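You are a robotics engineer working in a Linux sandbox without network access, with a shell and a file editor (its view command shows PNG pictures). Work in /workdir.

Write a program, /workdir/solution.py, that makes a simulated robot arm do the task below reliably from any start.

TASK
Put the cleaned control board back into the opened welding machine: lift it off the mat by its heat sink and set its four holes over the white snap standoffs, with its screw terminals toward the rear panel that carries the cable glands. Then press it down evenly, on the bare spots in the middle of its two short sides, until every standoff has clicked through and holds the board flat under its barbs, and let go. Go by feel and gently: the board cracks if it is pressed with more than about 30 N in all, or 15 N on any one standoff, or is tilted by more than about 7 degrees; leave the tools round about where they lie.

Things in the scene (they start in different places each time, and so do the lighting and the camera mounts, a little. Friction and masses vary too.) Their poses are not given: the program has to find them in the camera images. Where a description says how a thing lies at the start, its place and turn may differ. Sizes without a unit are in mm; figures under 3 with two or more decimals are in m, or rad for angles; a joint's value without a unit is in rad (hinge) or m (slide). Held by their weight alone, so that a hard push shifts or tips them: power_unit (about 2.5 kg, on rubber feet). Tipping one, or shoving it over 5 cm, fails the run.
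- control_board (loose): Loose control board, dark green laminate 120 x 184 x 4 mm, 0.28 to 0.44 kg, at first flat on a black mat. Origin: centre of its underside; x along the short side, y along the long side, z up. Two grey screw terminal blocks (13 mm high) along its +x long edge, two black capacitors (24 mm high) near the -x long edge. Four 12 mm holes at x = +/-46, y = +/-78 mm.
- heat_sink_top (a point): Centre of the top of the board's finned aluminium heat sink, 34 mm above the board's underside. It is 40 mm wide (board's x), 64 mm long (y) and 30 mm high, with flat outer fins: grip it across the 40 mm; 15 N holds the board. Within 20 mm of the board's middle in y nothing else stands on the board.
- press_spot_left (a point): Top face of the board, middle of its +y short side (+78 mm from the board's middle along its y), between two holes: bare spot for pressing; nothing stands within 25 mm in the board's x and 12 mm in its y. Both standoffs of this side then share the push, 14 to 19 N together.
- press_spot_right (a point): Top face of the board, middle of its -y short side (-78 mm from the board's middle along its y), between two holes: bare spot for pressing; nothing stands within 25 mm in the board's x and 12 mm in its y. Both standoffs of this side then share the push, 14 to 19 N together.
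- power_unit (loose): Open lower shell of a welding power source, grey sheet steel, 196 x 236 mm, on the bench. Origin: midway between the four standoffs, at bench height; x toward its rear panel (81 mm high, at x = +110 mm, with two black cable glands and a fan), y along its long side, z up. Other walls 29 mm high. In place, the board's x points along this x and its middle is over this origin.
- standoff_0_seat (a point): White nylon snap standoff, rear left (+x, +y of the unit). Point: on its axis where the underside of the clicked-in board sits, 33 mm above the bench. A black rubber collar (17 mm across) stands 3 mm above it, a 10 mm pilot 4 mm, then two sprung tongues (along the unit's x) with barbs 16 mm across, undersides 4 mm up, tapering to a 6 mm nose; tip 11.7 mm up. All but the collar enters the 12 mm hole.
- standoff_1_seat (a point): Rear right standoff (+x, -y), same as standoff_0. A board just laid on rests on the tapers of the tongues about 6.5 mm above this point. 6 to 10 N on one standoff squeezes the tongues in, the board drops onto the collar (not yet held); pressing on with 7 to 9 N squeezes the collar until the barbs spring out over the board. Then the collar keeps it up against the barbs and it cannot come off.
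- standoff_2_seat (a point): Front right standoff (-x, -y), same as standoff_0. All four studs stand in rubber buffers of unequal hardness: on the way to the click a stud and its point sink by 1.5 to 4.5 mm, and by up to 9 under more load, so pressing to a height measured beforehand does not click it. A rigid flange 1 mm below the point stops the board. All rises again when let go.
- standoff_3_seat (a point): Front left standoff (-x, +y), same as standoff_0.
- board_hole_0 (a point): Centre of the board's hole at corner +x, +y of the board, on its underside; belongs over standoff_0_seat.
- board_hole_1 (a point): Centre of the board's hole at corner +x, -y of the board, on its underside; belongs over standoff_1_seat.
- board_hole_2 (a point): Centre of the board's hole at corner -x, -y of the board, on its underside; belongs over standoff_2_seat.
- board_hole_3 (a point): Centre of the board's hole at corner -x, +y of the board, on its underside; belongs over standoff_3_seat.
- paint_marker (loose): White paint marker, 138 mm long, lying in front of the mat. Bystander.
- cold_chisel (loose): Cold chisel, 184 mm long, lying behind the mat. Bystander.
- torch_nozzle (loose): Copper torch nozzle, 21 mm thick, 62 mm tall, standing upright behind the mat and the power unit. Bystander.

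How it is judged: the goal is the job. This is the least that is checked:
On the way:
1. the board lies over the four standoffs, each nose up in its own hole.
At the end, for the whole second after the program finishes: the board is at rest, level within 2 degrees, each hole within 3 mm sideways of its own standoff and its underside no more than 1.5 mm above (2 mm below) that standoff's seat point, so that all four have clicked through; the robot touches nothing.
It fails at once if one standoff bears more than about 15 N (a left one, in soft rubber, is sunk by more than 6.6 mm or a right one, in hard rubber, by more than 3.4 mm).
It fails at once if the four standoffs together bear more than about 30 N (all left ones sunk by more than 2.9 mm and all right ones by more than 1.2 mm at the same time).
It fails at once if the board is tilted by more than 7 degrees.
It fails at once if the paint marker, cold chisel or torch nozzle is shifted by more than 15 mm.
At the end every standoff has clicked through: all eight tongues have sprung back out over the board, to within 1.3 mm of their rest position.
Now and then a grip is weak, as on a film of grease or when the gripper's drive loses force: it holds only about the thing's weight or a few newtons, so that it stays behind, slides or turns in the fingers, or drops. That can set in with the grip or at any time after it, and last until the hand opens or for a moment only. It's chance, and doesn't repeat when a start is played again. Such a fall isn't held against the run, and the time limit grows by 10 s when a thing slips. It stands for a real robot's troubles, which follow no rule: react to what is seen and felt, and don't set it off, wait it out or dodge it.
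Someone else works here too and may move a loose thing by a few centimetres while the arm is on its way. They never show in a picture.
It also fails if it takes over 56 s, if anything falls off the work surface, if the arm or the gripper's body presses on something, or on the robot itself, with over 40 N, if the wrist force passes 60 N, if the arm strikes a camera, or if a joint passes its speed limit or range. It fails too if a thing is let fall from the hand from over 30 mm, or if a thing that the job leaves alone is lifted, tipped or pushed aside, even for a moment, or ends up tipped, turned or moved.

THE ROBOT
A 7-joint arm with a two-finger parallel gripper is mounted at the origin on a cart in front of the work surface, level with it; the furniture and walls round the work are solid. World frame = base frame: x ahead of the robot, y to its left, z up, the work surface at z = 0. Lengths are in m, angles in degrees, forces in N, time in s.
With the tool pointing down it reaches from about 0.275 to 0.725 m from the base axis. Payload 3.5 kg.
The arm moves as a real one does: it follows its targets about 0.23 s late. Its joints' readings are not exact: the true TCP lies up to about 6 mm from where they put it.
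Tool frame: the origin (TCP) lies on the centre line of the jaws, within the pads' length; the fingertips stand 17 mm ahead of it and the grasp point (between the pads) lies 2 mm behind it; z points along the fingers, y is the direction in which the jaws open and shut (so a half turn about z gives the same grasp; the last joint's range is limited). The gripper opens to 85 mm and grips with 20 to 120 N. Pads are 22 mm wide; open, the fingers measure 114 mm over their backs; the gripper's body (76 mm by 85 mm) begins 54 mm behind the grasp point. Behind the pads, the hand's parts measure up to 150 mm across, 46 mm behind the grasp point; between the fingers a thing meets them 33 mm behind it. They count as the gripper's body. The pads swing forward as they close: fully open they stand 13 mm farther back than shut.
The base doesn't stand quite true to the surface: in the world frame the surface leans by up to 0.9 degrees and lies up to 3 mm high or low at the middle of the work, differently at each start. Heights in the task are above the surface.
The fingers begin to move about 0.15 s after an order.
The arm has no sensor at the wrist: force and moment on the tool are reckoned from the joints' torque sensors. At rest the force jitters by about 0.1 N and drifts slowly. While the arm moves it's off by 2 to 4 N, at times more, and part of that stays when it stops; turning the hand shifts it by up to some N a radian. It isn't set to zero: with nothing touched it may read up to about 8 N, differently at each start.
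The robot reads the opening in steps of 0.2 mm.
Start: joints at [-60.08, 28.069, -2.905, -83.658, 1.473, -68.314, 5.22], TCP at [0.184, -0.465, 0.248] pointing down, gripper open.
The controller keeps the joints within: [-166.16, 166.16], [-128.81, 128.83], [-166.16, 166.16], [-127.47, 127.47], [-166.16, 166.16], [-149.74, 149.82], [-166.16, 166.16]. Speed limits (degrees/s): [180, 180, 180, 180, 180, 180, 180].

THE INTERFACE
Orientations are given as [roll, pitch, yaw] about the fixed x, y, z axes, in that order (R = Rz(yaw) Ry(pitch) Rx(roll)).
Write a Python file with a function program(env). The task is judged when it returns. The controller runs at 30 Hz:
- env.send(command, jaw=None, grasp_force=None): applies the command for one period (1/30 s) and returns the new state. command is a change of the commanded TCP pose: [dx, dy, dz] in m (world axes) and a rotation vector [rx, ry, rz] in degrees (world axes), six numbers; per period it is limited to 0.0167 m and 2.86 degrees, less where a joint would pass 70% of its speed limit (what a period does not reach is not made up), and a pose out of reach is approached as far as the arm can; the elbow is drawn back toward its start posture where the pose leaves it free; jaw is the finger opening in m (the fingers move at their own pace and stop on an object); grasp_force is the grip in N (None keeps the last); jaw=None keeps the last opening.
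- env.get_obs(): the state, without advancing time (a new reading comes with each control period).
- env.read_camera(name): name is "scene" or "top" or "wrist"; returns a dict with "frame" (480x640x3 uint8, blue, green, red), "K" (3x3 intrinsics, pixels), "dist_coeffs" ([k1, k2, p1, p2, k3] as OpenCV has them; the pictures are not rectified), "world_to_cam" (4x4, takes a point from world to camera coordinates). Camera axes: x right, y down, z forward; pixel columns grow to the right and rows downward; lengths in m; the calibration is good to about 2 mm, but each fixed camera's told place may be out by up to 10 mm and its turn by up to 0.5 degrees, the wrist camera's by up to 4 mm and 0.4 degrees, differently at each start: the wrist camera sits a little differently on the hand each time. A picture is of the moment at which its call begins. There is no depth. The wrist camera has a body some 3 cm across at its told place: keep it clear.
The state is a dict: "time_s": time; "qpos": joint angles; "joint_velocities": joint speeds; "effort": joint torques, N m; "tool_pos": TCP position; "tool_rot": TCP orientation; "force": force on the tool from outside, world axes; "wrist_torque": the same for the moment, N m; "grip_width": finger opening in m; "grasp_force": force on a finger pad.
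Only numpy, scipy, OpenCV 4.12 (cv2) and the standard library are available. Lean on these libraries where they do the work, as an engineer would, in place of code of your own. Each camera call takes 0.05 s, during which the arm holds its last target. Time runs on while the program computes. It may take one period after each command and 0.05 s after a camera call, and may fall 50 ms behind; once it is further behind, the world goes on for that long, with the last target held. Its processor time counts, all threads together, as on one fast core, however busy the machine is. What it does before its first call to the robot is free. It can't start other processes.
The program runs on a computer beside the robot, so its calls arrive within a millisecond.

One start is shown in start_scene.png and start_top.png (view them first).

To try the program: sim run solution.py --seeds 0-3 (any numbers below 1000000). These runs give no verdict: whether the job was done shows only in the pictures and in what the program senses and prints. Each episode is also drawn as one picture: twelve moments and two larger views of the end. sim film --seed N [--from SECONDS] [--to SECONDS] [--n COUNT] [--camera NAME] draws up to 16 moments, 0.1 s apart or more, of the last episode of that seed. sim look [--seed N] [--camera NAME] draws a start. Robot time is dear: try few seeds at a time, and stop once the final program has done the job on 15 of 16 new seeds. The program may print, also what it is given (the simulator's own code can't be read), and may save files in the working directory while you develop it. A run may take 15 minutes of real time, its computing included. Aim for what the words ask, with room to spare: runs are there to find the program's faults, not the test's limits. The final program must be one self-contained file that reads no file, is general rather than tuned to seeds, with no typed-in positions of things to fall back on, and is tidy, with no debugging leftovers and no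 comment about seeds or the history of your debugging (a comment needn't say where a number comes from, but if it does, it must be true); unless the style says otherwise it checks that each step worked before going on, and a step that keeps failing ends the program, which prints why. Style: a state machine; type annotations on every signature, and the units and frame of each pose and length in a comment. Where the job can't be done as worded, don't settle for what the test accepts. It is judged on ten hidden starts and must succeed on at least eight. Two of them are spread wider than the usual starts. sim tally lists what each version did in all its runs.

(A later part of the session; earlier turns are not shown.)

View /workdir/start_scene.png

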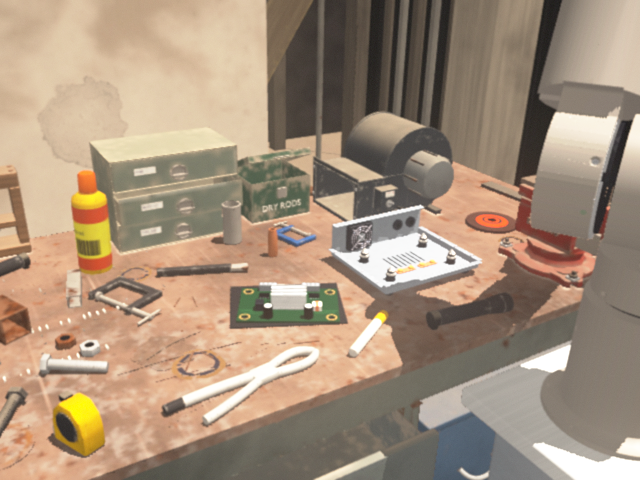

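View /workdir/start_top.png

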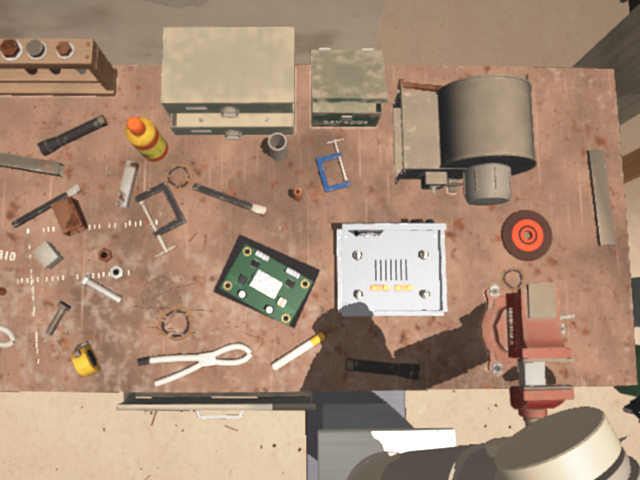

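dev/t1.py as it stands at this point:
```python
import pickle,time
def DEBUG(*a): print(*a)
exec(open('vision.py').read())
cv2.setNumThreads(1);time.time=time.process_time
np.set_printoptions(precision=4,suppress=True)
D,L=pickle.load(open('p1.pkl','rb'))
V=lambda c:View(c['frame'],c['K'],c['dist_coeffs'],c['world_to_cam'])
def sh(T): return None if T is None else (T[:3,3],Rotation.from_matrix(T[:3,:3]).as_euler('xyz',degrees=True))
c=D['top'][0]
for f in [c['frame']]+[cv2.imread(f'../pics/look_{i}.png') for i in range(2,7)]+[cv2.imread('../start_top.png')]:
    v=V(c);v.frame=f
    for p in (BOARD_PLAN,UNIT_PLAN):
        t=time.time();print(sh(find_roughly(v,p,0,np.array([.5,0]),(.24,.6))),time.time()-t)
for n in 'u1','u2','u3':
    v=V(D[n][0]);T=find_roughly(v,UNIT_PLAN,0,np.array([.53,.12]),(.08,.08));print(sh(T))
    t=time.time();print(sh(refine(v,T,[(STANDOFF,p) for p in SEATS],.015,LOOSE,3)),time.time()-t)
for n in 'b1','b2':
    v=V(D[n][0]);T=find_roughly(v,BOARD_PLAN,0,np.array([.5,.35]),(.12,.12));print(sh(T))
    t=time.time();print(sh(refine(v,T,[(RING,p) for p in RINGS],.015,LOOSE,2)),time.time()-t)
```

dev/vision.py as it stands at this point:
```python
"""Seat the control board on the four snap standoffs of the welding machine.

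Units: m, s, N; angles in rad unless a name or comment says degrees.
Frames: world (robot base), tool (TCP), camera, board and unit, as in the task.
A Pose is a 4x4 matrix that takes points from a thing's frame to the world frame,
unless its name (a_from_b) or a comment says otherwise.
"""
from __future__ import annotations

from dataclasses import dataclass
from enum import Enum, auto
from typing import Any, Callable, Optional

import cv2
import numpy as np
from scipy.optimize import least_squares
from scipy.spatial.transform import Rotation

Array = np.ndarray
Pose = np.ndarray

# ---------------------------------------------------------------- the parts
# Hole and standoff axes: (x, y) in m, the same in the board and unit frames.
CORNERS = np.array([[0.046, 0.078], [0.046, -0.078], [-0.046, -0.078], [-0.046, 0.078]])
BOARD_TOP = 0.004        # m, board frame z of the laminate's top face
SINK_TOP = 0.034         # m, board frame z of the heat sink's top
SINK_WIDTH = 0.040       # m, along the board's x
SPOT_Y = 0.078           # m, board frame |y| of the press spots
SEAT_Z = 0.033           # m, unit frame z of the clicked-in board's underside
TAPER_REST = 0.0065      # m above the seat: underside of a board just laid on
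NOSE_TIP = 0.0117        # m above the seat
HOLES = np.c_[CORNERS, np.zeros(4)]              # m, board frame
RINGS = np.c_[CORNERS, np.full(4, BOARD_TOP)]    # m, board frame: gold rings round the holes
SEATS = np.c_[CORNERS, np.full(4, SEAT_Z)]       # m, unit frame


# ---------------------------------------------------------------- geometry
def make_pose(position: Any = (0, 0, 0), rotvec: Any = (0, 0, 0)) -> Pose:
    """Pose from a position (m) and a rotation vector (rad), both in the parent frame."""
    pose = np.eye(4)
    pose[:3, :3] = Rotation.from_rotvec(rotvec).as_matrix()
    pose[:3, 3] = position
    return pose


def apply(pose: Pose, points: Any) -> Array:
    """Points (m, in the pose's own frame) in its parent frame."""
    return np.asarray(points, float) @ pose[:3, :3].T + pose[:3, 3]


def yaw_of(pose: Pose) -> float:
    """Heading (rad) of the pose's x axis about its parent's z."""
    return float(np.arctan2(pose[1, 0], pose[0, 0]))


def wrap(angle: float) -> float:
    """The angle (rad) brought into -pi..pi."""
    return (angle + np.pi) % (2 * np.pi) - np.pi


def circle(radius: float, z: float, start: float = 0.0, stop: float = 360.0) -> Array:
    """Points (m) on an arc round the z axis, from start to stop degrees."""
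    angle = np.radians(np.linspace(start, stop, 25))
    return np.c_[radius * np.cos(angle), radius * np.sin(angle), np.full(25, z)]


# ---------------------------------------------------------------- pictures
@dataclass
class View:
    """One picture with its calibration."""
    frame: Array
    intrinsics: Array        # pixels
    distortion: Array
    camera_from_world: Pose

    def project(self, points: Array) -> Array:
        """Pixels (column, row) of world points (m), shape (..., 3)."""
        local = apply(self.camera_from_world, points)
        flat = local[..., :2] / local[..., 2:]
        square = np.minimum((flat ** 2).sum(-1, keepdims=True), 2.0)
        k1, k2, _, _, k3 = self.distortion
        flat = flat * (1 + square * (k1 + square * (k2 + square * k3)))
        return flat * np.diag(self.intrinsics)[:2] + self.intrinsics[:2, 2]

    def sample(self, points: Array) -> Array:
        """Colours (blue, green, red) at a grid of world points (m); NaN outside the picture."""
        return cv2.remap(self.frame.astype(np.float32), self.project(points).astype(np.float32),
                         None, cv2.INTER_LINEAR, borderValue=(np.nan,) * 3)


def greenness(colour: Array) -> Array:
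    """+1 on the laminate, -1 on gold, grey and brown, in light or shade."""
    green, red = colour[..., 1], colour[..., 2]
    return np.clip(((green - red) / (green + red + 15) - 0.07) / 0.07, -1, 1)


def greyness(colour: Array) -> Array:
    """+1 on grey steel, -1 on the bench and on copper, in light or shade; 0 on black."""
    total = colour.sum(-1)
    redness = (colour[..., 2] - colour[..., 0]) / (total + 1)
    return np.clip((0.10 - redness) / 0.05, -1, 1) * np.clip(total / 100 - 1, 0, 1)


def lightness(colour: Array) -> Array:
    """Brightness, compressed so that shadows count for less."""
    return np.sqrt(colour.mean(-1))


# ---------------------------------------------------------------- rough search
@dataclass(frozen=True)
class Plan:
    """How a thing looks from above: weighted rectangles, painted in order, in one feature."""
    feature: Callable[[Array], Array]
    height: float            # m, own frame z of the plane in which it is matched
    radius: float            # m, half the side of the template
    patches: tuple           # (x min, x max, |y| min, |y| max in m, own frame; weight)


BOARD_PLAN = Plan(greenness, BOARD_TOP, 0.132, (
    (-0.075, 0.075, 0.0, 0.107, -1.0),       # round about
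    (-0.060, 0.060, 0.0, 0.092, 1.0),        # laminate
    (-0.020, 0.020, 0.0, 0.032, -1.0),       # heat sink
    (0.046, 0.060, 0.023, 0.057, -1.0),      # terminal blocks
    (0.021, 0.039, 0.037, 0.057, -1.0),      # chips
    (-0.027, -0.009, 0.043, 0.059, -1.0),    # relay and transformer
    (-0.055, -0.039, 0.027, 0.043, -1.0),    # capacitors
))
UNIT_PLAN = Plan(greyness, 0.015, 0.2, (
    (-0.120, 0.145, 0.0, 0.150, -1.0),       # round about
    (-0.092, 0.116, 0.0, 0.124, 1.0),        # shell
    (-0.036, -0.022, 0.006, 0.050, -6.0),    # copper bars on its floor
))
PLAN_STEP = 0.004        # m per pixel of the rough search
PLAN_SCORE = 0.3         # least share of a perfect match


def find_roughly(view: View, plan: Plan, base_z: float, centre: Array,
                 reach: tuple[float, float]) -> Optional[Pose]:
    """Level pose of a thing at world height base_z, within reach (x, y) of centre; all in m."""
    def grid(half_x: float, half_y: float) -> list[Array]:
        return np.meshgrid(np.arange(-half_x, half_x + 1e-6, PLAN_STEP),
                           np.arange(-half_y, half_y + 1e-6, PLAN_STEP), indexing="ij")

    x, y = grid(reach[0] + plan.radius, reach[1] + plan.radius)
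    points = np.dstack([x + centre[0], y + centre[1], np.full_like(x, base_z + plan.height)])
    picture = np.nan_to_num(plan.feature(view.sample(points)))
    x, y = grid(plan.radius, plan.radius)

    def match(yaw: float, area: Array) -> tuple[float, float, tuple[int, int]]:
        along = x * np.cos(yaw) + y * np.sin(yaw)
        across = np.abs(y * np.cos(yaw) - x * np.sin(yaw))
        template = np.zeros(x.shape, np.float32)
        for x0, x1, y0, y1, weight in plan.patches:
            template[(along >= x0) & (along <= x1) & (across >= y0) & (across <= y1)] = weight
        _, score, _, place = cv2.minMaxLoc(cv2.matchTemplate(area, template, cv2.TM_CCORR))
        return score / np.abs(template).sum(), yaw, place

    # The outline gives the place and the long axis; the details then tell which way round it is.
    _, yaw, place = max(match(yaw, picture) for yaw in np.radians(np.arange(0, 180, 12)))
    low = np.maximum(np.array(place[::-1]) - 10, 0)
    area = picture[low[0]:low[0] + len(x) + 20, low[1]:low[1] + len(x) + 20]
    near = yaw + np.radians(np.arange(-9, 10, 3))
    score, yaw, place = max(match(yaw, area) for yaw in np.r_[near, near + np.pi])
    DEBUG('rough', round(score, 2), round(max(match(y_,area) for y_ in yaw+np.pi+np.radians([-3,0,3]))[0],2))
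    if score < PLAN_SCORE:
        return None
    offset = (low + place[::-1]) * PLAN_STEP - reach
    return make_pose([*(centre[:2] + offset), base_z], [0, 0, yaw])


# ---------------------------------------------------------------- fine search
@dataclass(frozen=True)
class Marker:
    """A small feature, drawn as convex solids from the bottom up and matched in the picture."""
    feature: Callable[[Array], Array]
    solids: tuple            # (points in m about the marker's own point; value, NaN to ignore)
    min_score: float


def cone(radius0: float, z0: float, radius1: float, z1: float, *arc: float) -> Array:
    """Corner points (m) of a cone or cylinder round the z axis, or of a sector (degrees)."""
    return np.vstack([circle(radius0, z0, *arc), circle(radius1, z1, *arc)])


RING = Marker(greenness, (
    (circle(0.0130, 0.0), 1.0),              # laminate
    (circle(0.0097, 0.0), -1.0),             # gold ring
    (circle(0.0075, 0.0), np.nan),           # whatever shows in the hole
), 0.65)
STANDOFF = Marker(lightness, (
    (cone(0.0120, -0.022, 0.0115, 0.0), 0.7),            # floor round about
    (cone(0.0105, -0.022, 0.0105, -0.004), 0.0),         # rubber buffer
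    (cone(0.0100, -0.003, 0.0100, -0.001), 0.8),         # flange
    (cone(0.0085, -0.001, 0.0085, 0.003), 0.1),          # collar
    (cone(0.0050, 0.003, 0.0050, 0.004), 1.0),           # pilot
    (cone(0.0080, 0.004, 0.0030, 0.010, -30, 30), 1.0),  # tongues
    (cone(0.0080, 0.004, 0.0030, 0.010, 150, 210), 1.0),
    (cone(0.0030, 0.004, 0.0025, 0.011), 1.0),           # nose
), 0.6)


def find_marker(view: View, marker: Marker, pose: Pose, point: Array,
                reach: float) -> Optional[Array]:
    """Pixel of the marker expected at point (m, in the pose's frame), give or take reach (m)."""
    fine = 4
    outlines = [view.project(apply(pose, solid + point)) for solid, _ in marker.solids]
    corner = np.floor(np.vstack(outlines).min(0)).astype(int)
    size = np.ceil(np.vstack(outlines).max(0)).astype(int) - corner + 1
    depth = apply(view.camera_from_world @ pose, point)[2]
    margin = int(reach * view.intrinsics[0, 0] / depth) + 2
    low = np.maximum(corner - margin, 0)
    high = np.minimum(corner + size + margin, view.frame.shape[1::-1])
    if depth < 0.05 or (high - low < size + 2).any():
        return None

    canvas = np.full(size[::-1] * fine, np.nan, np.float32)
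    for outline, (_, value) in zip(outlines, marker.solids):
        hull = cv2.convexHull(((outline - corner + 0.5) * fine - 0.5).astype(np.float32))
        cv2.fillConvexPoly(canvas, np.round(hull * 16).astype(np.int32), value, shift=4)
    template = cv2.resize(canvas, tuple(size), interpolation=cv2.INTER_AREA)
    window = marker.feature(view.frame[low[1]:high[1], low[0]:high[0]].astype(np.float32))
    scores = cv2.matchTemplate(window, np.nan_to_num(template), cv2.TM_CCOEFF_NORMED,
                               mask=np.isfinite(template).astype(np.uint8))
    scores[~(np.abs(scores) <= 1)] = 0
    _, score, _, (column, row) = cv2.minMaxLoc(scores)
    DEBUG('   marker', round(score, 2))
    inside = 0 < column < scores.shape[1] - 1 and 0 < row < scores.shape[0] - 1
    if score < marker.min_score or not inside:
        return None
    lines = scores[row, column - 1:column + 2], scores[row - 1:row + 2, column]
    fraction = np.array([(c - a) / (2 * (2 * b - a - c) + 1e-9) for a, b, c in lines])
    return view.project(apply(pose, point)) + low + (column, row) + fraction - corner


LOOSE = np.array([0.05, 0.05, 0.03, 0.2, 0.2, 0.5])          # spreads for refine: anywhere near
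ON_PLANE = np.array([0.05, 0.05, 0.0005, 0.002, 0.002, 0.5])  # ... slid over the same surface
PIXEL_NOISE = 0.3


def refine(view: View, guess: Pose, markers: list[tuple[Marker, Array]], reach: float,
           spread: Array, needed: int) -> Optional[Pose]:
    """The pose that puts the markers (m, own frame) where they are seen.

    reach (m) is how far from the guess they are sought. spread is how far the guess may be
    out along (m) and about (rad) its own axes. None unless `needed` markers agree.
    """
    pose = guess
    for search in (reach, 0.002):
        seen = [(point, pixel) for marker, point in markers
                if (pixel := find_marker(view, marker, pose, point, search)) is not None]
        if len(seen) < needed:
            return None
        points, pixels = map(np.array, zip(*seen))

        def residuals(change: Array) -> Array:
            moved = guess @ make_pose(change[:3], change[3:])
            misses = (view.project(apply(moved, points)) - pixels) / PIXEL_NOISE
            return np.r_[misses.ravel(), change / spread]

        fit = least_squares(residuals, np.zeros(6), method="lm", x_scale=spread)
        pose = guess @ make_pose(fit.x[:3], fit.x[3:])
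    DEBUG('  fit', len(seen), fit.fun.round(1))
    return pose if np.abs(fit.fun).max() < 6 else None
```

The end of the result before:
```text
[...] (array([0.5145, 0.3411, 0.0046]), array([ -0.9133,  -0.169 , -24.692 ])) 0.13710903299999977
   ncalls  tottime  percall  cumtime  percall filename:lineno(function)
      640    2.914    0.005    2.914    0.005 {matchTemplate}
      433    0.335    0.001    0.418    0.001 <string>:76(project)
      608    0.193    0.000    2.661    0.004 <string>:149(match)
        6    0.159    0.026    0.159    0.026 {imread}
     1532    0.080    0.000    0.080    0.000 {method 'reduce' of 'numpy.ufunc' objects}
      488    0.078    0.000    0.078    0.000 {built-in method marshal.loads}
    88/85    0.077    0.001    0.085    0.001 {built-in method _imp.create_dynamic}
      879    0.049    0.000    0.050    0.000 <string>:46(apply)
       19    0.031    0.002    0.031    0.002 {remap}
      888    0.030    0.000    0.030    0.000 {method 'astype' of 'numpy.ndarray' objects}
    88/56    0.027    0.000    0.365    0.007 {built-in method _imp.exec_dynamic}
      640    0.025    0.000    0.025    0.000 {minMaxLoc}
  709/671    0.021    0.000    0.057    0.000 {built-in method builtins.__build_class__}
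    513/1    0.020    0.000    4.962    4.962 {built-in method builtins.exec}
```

```bash
cd /workdir/dev; cat > t2.py <<'E'
import pickle,time
def DEBUG(*a): print(*a)
exec(open('vision.py').read())
np.set_printoptions(precision=4,suppress=True)
D,L=pickle.load(open('p1.pkl','rb'))
def tool(o): 
    T=np.eye(4);T[:3,:3]=Rotation.from_euler('xyz',o['tool_rot'],degrees=True).as_matrix();T[:3,3]=o['tool_pos'];return T
for n in 'u1','u2','b1','b2':
    c,o=D[n];print(np.linalg.inv(c['world_to_cam']@tool(o))[:3,3])
c,o=D['u1'];v=View(c['frame'],c['K'],c['dist_coeffs'],c['world_to_cam']@tool(o))
z=lambda x,y,a:(a+(x+.5)/4-.5,320+(y+.5)/4-.5)
uv=np.array([z(451,82,60),z(293,384,60),z(841-640,76,430),z(1022-640,378,430),z(381,82,60),z(203,384,60),z(909-640,76,430),z(1111-640,378,430)])
def r(p):
    w,w2,l=p[3:6];P=np.array([[.011,s*ww,zz] for ww in (w,w2) for s in(-1,1) for zz in(.004,.004-.0375)])
    return (v.project(P+p[:3])-uv).ravel()
f=least_squares(r,[0,0,0,.044,.05,.0375]);print(f.x,f.fun)
c,o=D['b2'];v=View(c['frame'],c['K'],c['dist_coeffs'],c['world_to_cam']@tool(o))
z=lambda x,y:(286+(x-800+.5)/5-.5,310+(y-800+.5)/5-.5)
uv=np.array([z(975,843),z(982,1160),z(1028,842),z(1045,1160),z(896,843),z(880,1162),z(1108,842),z(1145,1158)])
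def r(p):
    w,w2,l=p[3:6];P=np.array([[.011,s*ww,zz] for ww in (w,w2) for s in(-1,1) for zz in(.017,.017-.0375)])
    return (v.project(P+p[:3])-uv).ravel()
f=least_squares(r,[0,0,0,.001,.007,.0375]);print(f.x,f.fun)
for i in [1,3,6]:
    f=cv2.imread(f'../pics/look_{i}.png').astype(float);g=(f[...,1]-f[...,[0,2]].max(-1))/(f[...,1]+f[...,[0,2]].max(-1)+15);print(np.histogram(g[180:340,180:330],np.arange(-.04,.3,.02))[0])
E
python3 t2.py
```

```text
[ 0.0813 -0.0052 -0.1261]
[ 0.0813 -0.005  -0.126 ]
[ 0.0814 -0.0051 -0.1258]
[ 0.0812 -0.0052 -0.1262]
[-0.0121 -0.0023  0.0097  0.0496  0.0553  0.0375] [ 0.2008 -0.6652 -0.2364 -0.0666  0.3195  0.553  -0.3169  0.743   0.1032
 -0.8083  0.0174 -0.491   0.8038  0.3779 -0.5459  0.2409]
[-0.0128 -0.0023  0.0125  0.0018  0.0074  0.0375] [ 0.2751 -0.0922 -0.2743  0.0207 -0.0484  0.1014 -0.0157  0.0046  0.0216
 -0.0912  0.0375 -0.3796 -0.0027  0.0824  0.058   0.3542]
[3769 2202  203  138   77  107   94  124  201 1556  602    3    0    0
    0    0]
[ 799 2287  494  161  195  326 1975  184    1    0    0    0    0    0
    0    0]
[ 572  859  200  124  166  218  745 1369   88    0    0    0    0    0
    0    0]
```

```bash
cd /workdir/dev; cat >> t2.py <<'E'
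uvc,vc=uv,v
c,o=D['u1'];vo=View(c['frame'],c['K'],c['dist_coeffs'],c['world_to_cam']@tool(o))
z=lambda x,y,a:(a+(x+.5)/4-.5,320+(y+.5)/4-.5)
uvo=np.array([z(451,82,60),z(293,384,60),z(841-640,76,430),z(1022-640,378,430),z(381,82,60),z(203,384,60),z(909-640,76,430),z(1111-640,378,430)])
def r(p):
    w,w2,l,tr=p[3:7];g=lambda op,tip:np.array([[.011,s*(ww+op),zz] for ww in (w,w2) for s in(-1,1) for zz in(tip,tip-l)])+p[:3]
    return np.r_[(vo.project(g(.04266,.017-tr))-uvo).ravel(),(vc.project(g(0,.017))-uvc).ravel()]
f=least_squares(r,[0,0,0,.001,.007,.0375,.013]);print(f.x,f.fun)
E
python3 t2.py | tail -4
```

```text
[-0.0031 -0.0026 -0.0056  0.0016  0.0066  0.0333  0.013 ] [-0.0087 -0.5197 -0.3641 -0.1455  0.4786  0.6982 -0.2695  0.6657  0.1161
 -0.6613  0.1867 -0.5639  0.742   0.5251 -0.792   0.1708  0.426  -0.3125
 -0.0799  0.152  -0.1513 -0.1187 -0.1225  0.1363 -0.0608 -0.3115 -0.0862
 -0.2482  0.1276 -0.138   0.2691  0.4849]
```

```bash
cd /workdir/dev; python3 - <<'E'
s=open('vision.py').read()
s=s.replace('''    green, red = colour[..., 1], colour[..., 2]
    return np.clip(((green - red) / (green + red + 15) - 0.07) / 0.07, -1, 1)''','''    green, other = colour[..., 1], np.maximum(colour[..., 0], colour[..., 2])
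    return np.clip(((green - other) / (green + other + 15) - 0.04) / 0.05, -1, 1)''')
s=s.replace('''

def find_marker(''','''

def pad_marker(sign: int) -> Marker:
    """The light edge of the open finger on the tool's +y or -y side, about its rear inner corner."""
    def strip(y0: float, y1: float, z0: float, z1: float) -> Array:
        return np.array([[0.0, sign * y, z] for y in (y0, y1) for z in (z0, z1)])

    end = np.array([[0, 0, 0], [0, sign * 0.005, 0], [-0.005, 0, 0], [-0.005, sign * 0.0025, 0]])
    return Marker(lightness, (
        (strip(-0.003, 0.008, -0.008, 0.018), 0.0),      # black finger
        (strip(-0.003, 0.003, 0.0, 0.030), 0.0),         # black pad
        (strip(0.0, 0.005, 0.0, 0.030), 1.0),            # the backing plate's edge
        (end, 1.0),                                      # and its rear end
    ), 0.7)


# The pads' markers and their points (m, tool frame) with the hand fully open.
PADS = [(pad_marker(sign), np.array([0.011, sign * 0.0443, -0.0320])) for sign in (1, -1)]


def find_marker(''')
open('vision.py','w').write(s)
E
cat > task.py <<'E'
# ---------------------------------------------------------------- the arm
RATE = 30                # control periods per s
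FINGERTIP = 0.017        # m, tool frame z of the shut fingertips
WRIST_RANGE = np.radians(150)    # of the last joint, with room to spare


class Trouble(Exception):
    """A step did not work; the message says why."""


class Arm:
    """Smooth, guarded tool motion and the calibrated wrist camera."""

    def __init__(self, env: Any) -> None:
        self.env = env
        self.obs = env.get_obs()
        self.target = self.pose()        # commanded TCP pose
        self.camera_fix = np.eye(4)      # true camera frame from told camera frame
        self.holding = False

    def pose(self) -> Pose:
        """The measured TCP pose."""
        turn = Rotation.from_euler("xyz", self.obs["tool_rot"], degrees=True)
        return make_pose(self.obs["tool_pos"], turn.as_rotvec())

    def step(self, shift: Any = (0, 0, 0), turn: Any = (0, 0, 0)) -> None:
        """One period: shift (m) and turn (rotation vector, rad) the target along world axes."""
        self.obs = self.env.send(np.r_[shift, np.degrees(turn)])
        self.target[:3, 3] += shift
        self.target[:3, :3] = Rotation.from_rotvec(turn).as_matrix() @ self.target[:3, :3]
        if self.holding and self.obs["grip_width"] < SINK_WIDTH - 0.01:
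            self.holding = False
            raise Trouble("the board fell out of the hand")

    def wait(self, seconds: float) -> Array:
        """Hold the target; returns the mean force (N, world axes) meanwhile."""
        forces = []
        for _ in range(round(seconds * RATE)):
            self.step()
            forces.append(self.obs["force"])
        return np.mean(forces, axis=0)

    def set_jaw(self, opening: float, force: float, wait: bool = False) -> None:
        """Order an opening (m) and grip force (N); if asked, wait until the fingers stand."""
        self.obs = self.env.send(np.zeros(6), jaw=opening, grasp_force=force)
        widths = []
        while wait and len(widths) < 2 * RATE:
            self.step()
            widths.append(self.obs["grip_width"])
            if len(widths) > 10 and np.ptp(widths[-4:]) < 0.0003:
                break

    def wrist_angle(self, goal: Pose) -> float:
        """The last joint's angle (rad) with the tool pointing down at the goal."""
        def angle(pose: Pose) -> float:
            return np.arctan2(pose[1, 3], pose[0, 3]) - yaw_of(pose)

        return wrap(np.radians(self.obs["qpos"][6]) + angle(goal) - angle(self.pose()))

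    def move(self, goal: Pose, speed: float = 0.3, guard: float = 15.0) -> None:
        """Go straight to the goal at up to speed (m/s); stop if the force changes by guard (N)."""
        start = self.target.copy()
        travel = goal[:3, 3] - start[:3, 3]
        # Turn about the vertical the way round that keeps the last joint in its range.
        swing = np.arctan2(goal[1, 3], goal[0, 3]) - np.arctan2(start[1, 3], start[0, 3])
        spin = swing - (self.wrist_angle(goal) - self.wrist_angle(start))
        spun = make_pose(rotvec=[0, 0, spin]) @ start
        lean = Rotation.from_matrix(spun[:3, :3].T @ goal[:3, :3]).as_rotvec()
        distance = np.linalg.norm(travel)
        seconds = max(distance / speed * np.pi / 2, abs(spin) / 0.88, np.linalg.norm(lean) / 0.3,
                      np.sqrt(distance * 5 / 1.0), 0.2)
        periods = int(np.ceil(seconds * RATE))
        free = np.array(self.obs["force"])
        for share in (1 - np.cos(np.linspace(0, np.pi, periods + 1)[1:])) / 2:
            turned = make_pose(rotvec=[0, 0, spin * share]) @ start @ make_pose(rotvec=lean * share)
            turn = Rotation.from_matrix(turned[:3, :3] @ self.target[:3, :3].T).as_rotvec()
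            self.step(start[:3, 3] + travel * share - self.target[:3, 3], turn)
            if np.linalg.norm(self.obs["force"] - free) > guard:
                back = self.pose()[:3, 3] - self.target[:3, 3] - 0.003 * travel / (distance + 1e-9)
                for _ in range(5):
                    self.step(back / 5)
                raise Trouble("the hand ran into something")

    def settle(self) -> None:
        """Wait for the arm to catch up, and take up any part of the command that was lost."""
        self.wait(0.3)
        for _ in range(RATE):
            before = self.pose()[:3, 3]
            self.wait(0.1)
            if np.linalg.norm(self.pose()[:3, 3] - before) < 0.0005:
                break
        error = np.linalg.inv(self.target) @ self.pose()
        DEBUG('   settle', error[:3, 3] * 1e3, Rotation.from_matrix(error[:3, :3]).as_rotvec(degrees=True))
        if np.linalg.norm(error[:3, 3]) > 0.0025 or abs(yaw_of(error)) > 0.01:
            goal, self.target = self.target, self.pose()
            self.move(goal)
            self.wait(0.5)

    def rise(self, height: float, speed: float = 0.3) -> None:
        """Go straight up to a TCP height (m, world), if below it."""
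        if height > self.target[2, 3]:
            self.move(make_pose([0, 0, height - self.target[2, 3]]) @ self.target, speed, 25.0)

    def look(self, camera: str = "wrist") -> tuple[View, Pose]:
        """A picture, and the TCP pose at which it was taken."""
        self.obs = self.env.get_obs()
        shot = self.env.read_camera(camera)
        fix = self.camera_fix if camera == "wrist" else np.eye(4)
        return View(shot["frame"], np.array(shot["K"]), np.array(shot["dist_coeffs"]),
                    fix @ shot["world_to_cam"]), self.pose()

    def calibrate_camera(self) -> bool:
        """Correct the wrist camera's told place from where it sees the fully open pads."""
        view, tool = self.look()
        seen = refine(view, tool, PADS, 0.008, np.full(6, 0.004), 2)
        if seen is None:
            return False
        DEBUG('calib', (np.linalg.inv(tool) @ seen)[:3, 3] * 1e3, np.linalg.inv(view.camera_from_world@tool)[:3,3]*1e3)
        told = view.camera_from_world
        self.camera_fix = told @ seen @ np.linalg.inv(told @ tool) @ self.camera_fix
        return True


# ---------------------------------------------------------------- the job
GRIP_FORCE = 60.0        # N
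GRIP_OPENING = 0.064     # m
GRIP_HEIGHT = 0.026      # m, board frame z of the TCP in the grasp
LOOK_HEIGHT = 0.17       # m, of the TCP above the bench, to see a whole thing
CARRY_HEIGHT = 0.095     # m, unit frame z of the carried board: above the rear panel
PEEK_SHIFT = -0.047      # m along the unit's x: the rear standoffs then show beside the board
PRESS_FORCE = 21.5       # N on one side: it clicks at 14 to 19, and cracks at 30
SINK_LIMIT = {1: 0.0066, -1: 0.0034}     # m that the left (+y) and right standoffs may sink
TRIES = 4                # failures of one step that end the program
RING_MARKERS = [(RING, point) for point in RINGS]
STANDOFF_MARKERS = [(STANDOFF, point) for point in SEATS]


class State(Enum):
    SURVEY = auto()
    FIND_UNIT = auto()
    INSPECT = auto()
    GRASP = auto()
    LIFT = auto()
    CARRY = auto()
    LAY = auto()
    PUT_BACK = auto()
    PRESS = auto()
    DONE = auto()


def gap(first: Pose, second: Pose) -> float:
    """The largest distance (m) between the board's holes in two poses."""
    return float(np.linalg.norm(apply(first, HOLES) - apply(second, HOLES), axis=1).max())


def level(pose: Pose) -> Pose:
    """The pose with its z axis upright."""
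    return make_pose(pose[:3, 3], [0, 0, yaw_of(pose)])


class Job:
    """The state machine: each step returns the next state or raises Trouble."""

    def __init__(self, env: Any) -> None:
        self.arm = Arm(env)
        self.board = np.eye(4)           # last seen lying
        self.unit = np.eye(4)
        self.tool_from_board = np.eye(4)
        self.side = 1                    # the camera is over the board's +y (1) or -y (-1) end
        self.calibrated = False
        self.unclicked = [1, -1]         # signs of y of the short sides still to be pressed
        self.presses = {1: 0, -1: 0}

    def run(self) -> None:
        steps = {State.SURVEY: self.survey, State.FIND_UNIT: self.find_unit,
                 State.INSPECT: self.inspect, State.GRASP: self.grasp, State.LIFT: self.lift,
                 State.CARRY: self.carry, State.LAY: self.lay, State.PUT_BACK: self.put_back,
                 State.PRESS: self.press}
        failures = dict.fromkeys(State, 0)
        state = State.SURVEY
        while state is not State.DONE:
            DEBUG(f'== {state.name} {self.arm.obs["time_s"]:.2f}')
            try:
                state = steps[state]()
            except Trouble as trouble:
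                failures[state] += 1
                print(f"{self.arm.obs['time_s']:.1f} s, {state.name}: {trouble}")
                if failures[state] >= TRIES:
                    print(f"Giving up: {state.name} keeps failing.")
                    return
                state = self.after_trouble(state)
        print(f"{self.arm.obs['time_s']:.1f} s: the board is seated on all four standoffs.")

    def after_trouble(self, state: State) -> State:
        """Where to go on when a step has failed."""
        if self.arm.holding:
            return State.PUT_BACK
        if state in (State.SURVEY, State.FIND_UNIT, State.INSPECT):
            return State.SURVEY
        return State.INSPECT

    def tool_at(self, thing: Pose, point: Any) -> Pose:
        """TCP pose at a point (m, the thing's frame), pointing down, jaws along the thing's x."""
        return thing @ make_pose(point, [0, 0, self.side * np.pi / 2]) @ make_pose(rotvec=[np.pi, 0, 0])

    def choose_side(self) -> None:
        """Pick the hand's half turn that keeps the last joint in range at the board and unit."""
        def strain() -> float:
            return max(abs(self.arm.wrist_angle(self.tool_at(thing, (0, 0, 0))))
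                       for thing in (self.board, self.unit))

        before = strain()
        if before > WRIST_RANGE:
            self.side *= -1
            if strain() > before:
                self.side *= -1

    def look_over(self, thing: Pose) -> View:
        """A wrist picture of the whole thing."""
        goal = self.tool_at(level(thing), (0, -0.005 * self.side, 0))
        goal[2, 3] = self.unit[2, 3] + LOOK_HEIGHT
        self.arm.rise(goal[2, 3] - 0.05)
        self.arm.move(goal, speed=0.45)
        self.arm.settle()
        return self.arm.look()[0]

    def locate(self, name: str, guess: Pose, plan: Plan,
               markers: list[tuple[Marker, Array]]) -> Pose:
        """The exact pose of a thing near the guess, from all four of its markers."""
        for _ in range(3):
            view = self.look_over(guess)
            rough = find_roughly(view, plan, guess[2, 3], guess[:3, 3], (0.14, 0.14))
            if rough is None:
                break
            found = refine(view, rough, markers, 0.018, LOOSE, 4)
            if found is not None:
                DEBUG(name, found[:3, 3] * 1e3, Rotation.from_matrix(found[:3, :3]).as_euler('xyz', degrees=True))
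                return found
            guess = rough
        raise Trouble(f"the wrist camera can't make out the {name}")

    def survey(self) -> State:
        """Find the board and the unit in the top camera, with the arm out of the way."""
        if self.arm.obs["time_s"] < 0.1:
            self.home = self.arm.pose()
        else:
            self.arm.rise(LOOK_HEIGHT)
            self.arm.move(self.home, speed=0.45)
            self.arm.settle()
        view, _ = self.arm.look("top")
        middle, reach = np.array([0.5, 0.0]), (0.24, 0.6)    # m, world: what the arm can reach
        board = find_roughly(view, BOARD_PLAN, 0.0, middle, reach)
        unit = find_roughly(view, UNIT_PLAN, 0.0, middle, reach)
        if board is None or unit is None:
            raise Trouble(f"the top camera shows no {'board' if board is None else 'power unit'}")
        self.board, self.unit = board, unit
        self.choose_side()
        self.calibrated = self.calibrated or self.arm.calibrate_camera()
        return State.FIND_UNIT

    def find_unit(self) -> State:
        """Measure the four standoffs."""
        self.unit = self.locate("standoffs", self.unit, UNIT_PLAN, STANDOFF_MARKERS)
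        return State.INSPECT

    def inspect(self) -> State:
        """Measure where the board lies, and decide what it needs."""
        self.board = self.locate("board", self.board, BOARD_PLAN, RING_MARKERS)
        offsets = apply(np.linalg.inv(self.unit) @ self.board, HOLES) - SEATS    # m, unit frame
        DEBUG('offsets', offsets.T * 1e3)
        if np.hypot(*offsets[:, :2].T).max() > 0.003 or offsets[:, 2].max() > NOSE_TIP - 0.002:
            self.choose_side()
            return State.GRASP
        self.unclicked = [sign for sign in (1, -1)
                          if offsets[CORNERS[:, 1] * sign > 0, 2].max() > 0.0015]
        return State.PRESS if self.unclicked else State.DONE

    def near_rings(self) -> list[tuple[Marker, Array]]:
        """The two rings that the wrist camera sees from close by."""
        return [(RING, point) for point in RINGS if point[1] * self.side > 0]

    def grasp(self) -> State:
        """Grip the heat sink, checking on the way down that the board is still in its place."""
        arm = self.arm
        arm.set_jaw(GRIP_OPENING, GRIP_FORCE)
        arm.move(self.tool_at(self.board, (0, 0, SINK_TOP + FINGERTIP + 0.015)))
        arm.settle()
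        seen = refine(arm.look()[0], self.board, self.near_rings(), 0.01, ON_PLANE * [1, 1, 4, 1, 1, 1], 2)
        if seen is None:
            raise Trouble("the board has been moved")
        DEBUG('pregrasp gap', gap(seen, self.board))
        self.board = seen
        arm.move(self.tool_at(self.board, (0, 0, GRIP_HEIGHT)), speed=0.07, guard=10.0)
        arm.wait(0.15)
        arm.set_jaw(0.0, GRIP_FORCE, wait=True)
        view, tool = arm.look()
        seen = refine(view, self.board, self.near_rings(), 0.008, IN_HAND, 2)
        width = arm.obs["grip_width"]
        if seen is None or abs(width - SINK_WIDTH) > 0.003:
            arm.set_jaw(GRIP_OPENING, GRIP_FORCE, wait=True)
            raise Trouble(f"no proper grip on the heat sink (opening {width * 1000:.0f} mm)")
        self.board, self.tool_from_board = seen, np.linalg.inv(tool) @ seen
        DEBUG('in hand', width, self.tool_from_board[:3, 3] * 1e3)
        arm.holding = True
        return State.LIFT

    def check_hold(self) -> View:
        """Measure the board in the hand; Trouble if it has slipped."""
        view, tool = self.arm.look()
        expected = tool @ self.tool_from_board
        seen = refine(view, expected, self.near_rings(), 0.004, IN_HAND, 2)
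        DEBUG('hold', None if seen is None else (np.linalg.inv(expected) @ seen)[:3, 3] * 1e3, self.arm.obs['grasp_force'])
        if seen is None or gap(seen, expected) > 0.003:
            raise Trouble("the board slips in the fingers")
        self.tool_from_board = np.linalg.inv(tool) @ seen
        return view

    def hand_for(self, point: Any) -> Pose:
        """The TCP pose that holds the board square to the unit at a point (m, unit frame)."""
        return self.unit @ make_pose(point) @ np.linalg.inv(self.tool_from_board)

    def lift(self) -> State:
        """Lift the board a little, see that it comes along, and raise it to carrying height."""
        self.arm.rise(self.arm.target[2, 3] + 0.012, speed=0.05)
        self.arm.wait(0.3)
        self.check_hold()
        self.arm.rise(self.hand_for((0, 0, CARRY_HEIGHT))[2, 3], speed=0.15)
        return State.CARRY

    def carry(self) -> State:
        """Bring the board beside the rear standoffs and measure these again."""
        self.arm.move(self.hand_for((PEEK_SHIFT, -0.008 * self.side, CARRY_HEIGHT)))
        self.arm.settle()
        view = self.check_hold()
        seen = refine(view, self.unit, STANDOFF_MARKERS[:2], 0.012, ON_PLANE, 2)
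        if seen is None:
            raise Trouble("the standoffs are not where they were")
        DEBUG('unit shift', (np.linalg.inv(self.unit) @ seen)[:3, 3] * 1e3, np.degrees(yaw_of(np.linalg.inv(self.unit) @ seen)))
        self.unit = seen
        return State.LAY

    def lay(self) -> State:
        """Lower the holes over the noses until the standoffs take the weight, and let go."""
        arm = self.arm
        arm.move(self.hand_for((0, 0, SEAT_Z + NOSE_TIP + 0.02)), speed=0.15)
        arm.move(self.hand_for((0, 0, SEAT_Z + NOSE_TIP + 0.003)), speed=0.08)
        arm.settle()
        self.check_hold()
        goal = self.hand_for((0, 0, SEAT_Z + TAPER_REST))[:3, 3]
        free = arm.wait(0.1)[2]
        for _ in range(5 * RATE):
            error = goal - arm.pose()[:3, 3]
            load = arm.obs["force"][2] - free
            if load > 5.0 or error[2] > 0.0005:
                break
            arm.step(np.r_[1.0 * error[:2], -np.clip(-2.0 * error[2], 0.003, 0.008)] / RATE)
        DEBUG('lay', error * 1e3, load)
        arm.step([0, 0, (arm.pose()[2, 3] - arm.target[2, 3])])
        arm.look()
        self.let_go()
        return State.INSPECT

    def let_go(self) -> None:
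        """Open the hand round the board, which now lies where it was held."""
        self.arm.holding = False
        self.board = self.arm.pose() @ self.tool_from_board
        self.arm.set_jaw(GRIP_OPENING, GRIP_FORCE, wait=True)

    def put_back(self) -> State:
        """Set the board down where it was picked up."""
        arm = self.arm
        goal = self.board @ np.linalg.inv(self.tool_from_board)
        above = goal.copy()
        above[2, 3] = arm.target[2, 3]
        arm.move(above)
        try:
            arm.move(goal, speed=0.05, guard=7.0)
        except Trouble:
            pass
        arm.wait(0.3)
        self.let_go()
        return State.INSPECT

    def press(self) -> State:
        """Press the short sides that have not clicked, with the shut fingertips."""
        arm = self.arm
        arm.set_jaw(0.0, 20.0)
        for sign in self.unclicked:
            self.presses[sign] += 1
            if self.presses[sign] > 3:
                raise Trouble("the standoffs won't click")
            spot = np.array([0, sign * SPOT_Y, BOARD_TOP + FINGERTIP])
            arm.move(self.tool_at(self.board, spot + (0, 0, 0.045)))
            arm.move(self.tool_at(self.board, spot + (0, 0, 0.006)), speed=0.12)
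            arm.settle()
            self.push(sign, PRESS_FORCE)
            arm.rise(arm.target[2, 3] + 0.06)
        return State.INSPECT

    def push(self, sign: int, force: float) -> None:
        """Push straight down until the board bears the force (N)."""
        arm = self.arm
        free = arm.wait(0.15)[2]
        seat = apply(self.unit, (0, sign * SPOT_Y, SEAT_Z + BOARD_TOP + FINGERTIP))[2]
        stiffness = 30.0 / SINK_LIMIT[sign]      # N/m of this side's two rubber buffers
        DEBUG('push', sign, arm.obs['time_s'], free, seat, apply(self.board,(0, sign * SPOT_Y,BOARD_TOP + FINGERTIP))[2])
        loads = [0.0]
        for _ in range(8 * RATE):
            loads.append(arm.obs["force"][2] - free)
            load = np.mean(loads[-2:])
            if load > force or arm.pose()[2, 3] < seat - SINK_LIMIT[sign] - 0.002:
                break
            speed = np.clip(2.0 * (force - load) / stiffness, 0.0012, 0.006)     # m/s
            arm.step([0, 0, -speed / RATE])
        DEBUG('pushed', load, (arm.pose()[2, 3] - seat) * 1e3)
        arm.look()
        arm.wait(0.15)


IN_HAND = np.array([0.005, 0.005, 0.005, 0.003, 0.01, 0.05])


def program(env: Any) -> None:
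    """Fit the control board into the power unit."""
    cv2.setNumThreads(1)
    Job(env).run()
E
cat > wrap.py <<'E'


import pickle as _pk, os as _os
_NOTES=[]
def DEBUG(*a):
    _NOTES.append(a)
    if not str(a[0]).startswith('   marker'): print(*a)
_program=program
def program(env):
    np.set_printoptions(precision=2,suppress=True,linewidth=200)
    L=[];C=[]
    class E:
        def send(s,c,**k):
            o=env.send(c,**k);L.append((dict(o),np.array(c)));return o
        def get_obs(s): return env.get_obs()
        def read_camera(s,n):
            o=env.get_obs();c=env.read_camera(n);C.append((n,c,o));return c
    try: _program(E())
    finally:
        k=len(_os.listdir('/workdir/dev/logs'));print('log',k)
        _pk.dump((L,C,_NOTES),open(f'/workdir/dev/logs/{k}.pkl','wb'))
E
mkdir -p logs; cat vision.py task.py wrap.py > dev.py; cd ..; sim run dev/dev.py --seeds 1
```

```text
seed 1: ran (70.16 s, 0.84 s of it while the program computed)
  peaks (forces smoothed over 0.04 s; joint_speed as a share of its limit): {'wrist_N': 16.12, 'joint_speed': 0.39}
  printed:
    == SURVEY 0.00
    rough 0.74 0.58
    rough 0.85 0.65
      fit 2 [ 0.   0.1  0.  -0.1 -0.8 -0.6 -0.6  0.2  0.  -0.3]
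    calib [-3.01 -2.58 -2.46] [  81.27   -5.23 -126.12]
    == FIND_UNIT 0.05
       settle [-3.35 -0.23 -2.32] [-0.07  0.36  0.07]
    rough 0.6 0.46
      fit 4 [-0.1  0.3 -0.1 -0.   0.3  0.1 -0.1 -0.4  0.   0.1  0.1  0.1  0.   0. ]
    standoffs [544.38 108.45   2.62] [0.73 0.29 9.95]
    == INSPECT 4.63
       settle [-0.05  0.34  0.09] [ 0.01  0.02 -0.01]
    rough 0.73 0.61
      fit 4 [-0.   0.1  0.1 -0.  -0.1 -0.  -0.  -0.  -0.1  0.   0.1  0.   0.  -0. ]
    board [510.62 339.27   4.17] [  0.15   0.33 -24.69]
    offsets [[ 42.79 -45.87 -29.56  59.09]
     [193.22 220.86 273.15 245.5 ]
     [-34.54 -33.74 -34.27 -35.07]]
    == GRASP 6.45
       settle [-0.56  0.36  0.25] [ 0.03 -0.03  0.04]
      fit 2 [ 0.   0.  -0.   0.  -0.  -0.  -0.3 -0.   0.  -0. ]
    pregrasp gap 0.0007432147445339712
      fit 2 [ 0.   0.  -0.   0.  -0.   0.1 -0.  -0.   0.   0. ]
    in hand 0.038844 [-0.48 -0.21 26.53]
    == LIFT 9.62
      fit 2 [ 0.1  0.  -0.1  0.   0.  -0.2 -2.1 -0.1  0.   0. ]
    hold [  0.07  -0.98 -10.44] 24.00842159986496
    10.4 s, LIFT: the board slips in the fingers
    == PUT_BACK 10.37
    == INSPECT 11.75
       settle [ 0.26 -0.16  0.53] [ 0.03  0.   -0.03]
    rough 0.79 0.64
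      fit 4 [ 0.  -0.1 -0.1  0.  -0.   0.   0.   0.1  0.  -0.  -0.   0.   0.  -0. ]
    board [510.83 338.56   3.91] [  0.06   0.4  -24.6 ]
    offsets [[ 42.81 -45.65 -29.43  59.04]
     [192.6  220.11 272.28 244.77]
     [-34.97 -33.94 -34.35 -35.37]]
    == GRASP 13.58
       settle [ 0.55  0.27 -0.55] [-0.05  0.05 -0.05]
      fit 2 [ 0.   0.  -0.   0.  -0.  -0.  -0.1 -0.   0.  -0. ]
    pregrasp gap 0.0004845934272243332
      fit 2 [-0.   0.   0.   0.   0.   0.1  0.  -0.  -0.   0. ]
    in hand 0.038844 [-0.72 -0.13 26.55]
    == LIFT 16.61
      fit 2 [ 0.1  0.  -0.1  0.   0.   0.2 -2.  -0.1  0.   0. ]
    hold [  0.01   1.21 -10.12] 16.019038259983063
    17.4 s, LIFT: the board slips in the fingers
    == PUT_BACK 17.36
    == INSPECT 18.74
       settle [ 0.26 -0.15  0.53] [ 0.03  0.   -0.02]
    rough 0.81 0.65
      fit 4 [ 0.  -0.1 -0.1  0.  -0.   0.   0.   0.1  0.  -0.  -0.   0.   0.  -0. ]
    board [511.09 338.94   3.93] [  0.03   0.37 -24.48]
    offsets [[ 43.06 -45.15 -29.03  59.18]
     [193.1  220.43 272.45 245.11]
     [-34.97 -33.85 -34.3  -35.42]]
    == GRASP 20.57
       settle [ 0.61  0.05 -0.5 ] [-0.01  0.06 -0.02]
      fit 2 [ 0.   0.  -0.   0.  -0.  -0.  -0.1 -0.   0.  -0. ]
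    pregrasp gap 0.0004768730049798584
      fit 2 [-0.   0.  -0.  -0.   0.   0.1  0.  -0.  -0.   0. ]
    in hand 0.038844 [-0.69 -0.14 26.57]
    == LIFT 23.54
      fit 2 [-0. -0.  0.  0. -0.  0.  0.  0. -0. -0.]
    hold [-0.    0.01  0.08] 64.62177872657776
    == CARRY 25.21
       settle [0.43 0.31 0.08] [-0.04  0.03 -0.03]
      fit 2 [-0.  -0.   0.   0.  -0.1  0.5  2.   0.1 -0.   0. ]
    hold [-0.32  2.72  9.91] 64.20047163963318
    27.3 s, CARRY: the board slips in the fingers
    == PUT_BACK 27.31
    == INSPECT 32.12
       settle [ 0.29 -0.1   0.5 ] [ 0.02  0.   -0.02]
    rough 0.74 0.62
      fit 4 [ 0.  -0.1 -0.1  0.   0.1  0.   0.  -0.  -0.  -0.  -0.4  0.   0.  -0. ]
    board [512.1  342.57   3.9 ] [  0.1    0.44 -24.98]
    offsets [[ 45.02 -44.31 -27.73  61.6 ]
     [195.77 223.88 276.56 248.45]
     [-34.98 -34.07 -34.43 -35.33]]
    == GRASP 33.89
       settle [ 0.47  0.17 -0.55] [-0.03  0.05 -0.02]
      fit 2 [ 0.   0.  -0.   0.  -0.  -0.  -0.1 -0.   0.   0. ]
    pregrasp gap 0.0004352120416154907
      fit 2 [-0.   0.  -0.   0.   0.   0.1 -0.  -0.  -0.  -0. ]
    in hand 0.038844 [-0.76 -0.13 26.59]
    == LIFT 36.92
      fit 2 [-0. -0.  0.  0. -0.  0.  0.  0. -0. -0.]
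    hold [-0.01  0.01  0.09] 64.51746940612793
    == CARRY 38.59
       settle [0.43 0.32 0.08] [-0.04  0.04 -0.03]
      fit 2 [-0.  0.  0.  0. -0.  0.  0.  0. -0. -0.]
    hold [-0.03  0.12  0.16] 64.62913155555725
    40.7 s, CARRY: the standoffs are not where they were
    == PUT_BACK 40.73
    == INSPECT 45.84
       settle [ 0.26 -0.11  0.51] [ 0.02  0.   -0.02]
    rough 0.81 0.64
      fit 4 [ 0.  -0.1 -0.1  0.   0.1  0.   0.   0.1  0.   0.   0.   0.   0.  -0. ]
    board [512.68 343.45   3.96] [  0.12   0.54 -24.95]
    offsets [[ 45.71 -43.54 -26.99  62.26]
     [196.6  224.65 277.29 249.23]
     [-34.98 -34.12 -34.31 -35.17]]
    == GRASP 47.67
       settle [ 0.55  0.08 -0.51] [-0.02  0.06 -0.03]
      fit 2 [ 0.   0.  -0.   0.  -0.  -0.  -0.2 -0.   0.   0. ]
    pregrasp gap 0.0005127089065257809
      fit 2 [-0.   0.  -0.   0.   0.   0.1  0.  -0.  -0.   0. ]
    in hand 0.038844 [-0.7  -0.05 26.57]
    == LIFT 50.74
      fit 2 [-0.  0.  0. -0.  0.  0.  0.  0. -0. -0.]
    hold [0.03 0.02 0.08] 64.81470465660095
    == CARRY 52.41
       settle [0.43 0.31 0.08] [-0.04  0.04 -0.03]
      fit 2 [-0. -0.  0.  0. -0.  0.  0.  0. -0. -0.]
    hold [-0.08  0.13  0.13] 64.82359886169434
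    54.5 s, CARRY: the standoffs are not where they were
    == PUT_BACK 54.54
    == INSPECT 59.66
       settle [ 0.29 -0.16  0.51] [ 0.02 -0.   -0.03]
    rough 0.81 0.65
      fit 4 [-0.  -0.  -0.1  0.   0.1  0.  -0.  -0.   0.   0.   0.   0.   0.  -0. ]
    board [513.36 344.26   3.92] [  0.14   0.48 -24.82]
    offsets [[ 46.44 -42.52 -26.09  62.87]
     [197.45 225.31 277.77 249.92]
     [-34.95 -34.15 -34.43 -35.24]]
    == GRASP 61.49
       settle [ 0.55  0.09 -0.51] [-0.01  0.06 -0.03]
      fit 2 [ 0.   0.  -0.   0.  -0.  -0.  -0.2 -0.   0.  -0. ]
    pregrasp gap 0.0004937243820264482
      fit 2 [-0.   0.  -0.   0.   0.   0.1  0.  -0.  -0.   0. ]
    in hand 0.038844 [-0.71 -0.08 26.57]
    == LIFT 64.55
      fit 2 [-0. -0.  0.  0.  0.  0.  0.  0. -0. -0.]
    hold [0.01 0.01 0.1 ] 64.72679615020752
    == CARRY 66.27
       settle [0.43 0.32 0.08] [-0.04  0.04 -0.03]
      fit 2 [-0. -0.  0.  0. -0.  0.  0.  0. -0. -0.]
    hold [-0.06  0.12  0.13] 64.74650502204895
    68.4 s, CARRY: the standoffs are not where they were
    Giving up: CARRY keeps failing.
    log 0
seed 1 drawn, picture: /workdir/pics/film_3_1.png
1 run
```

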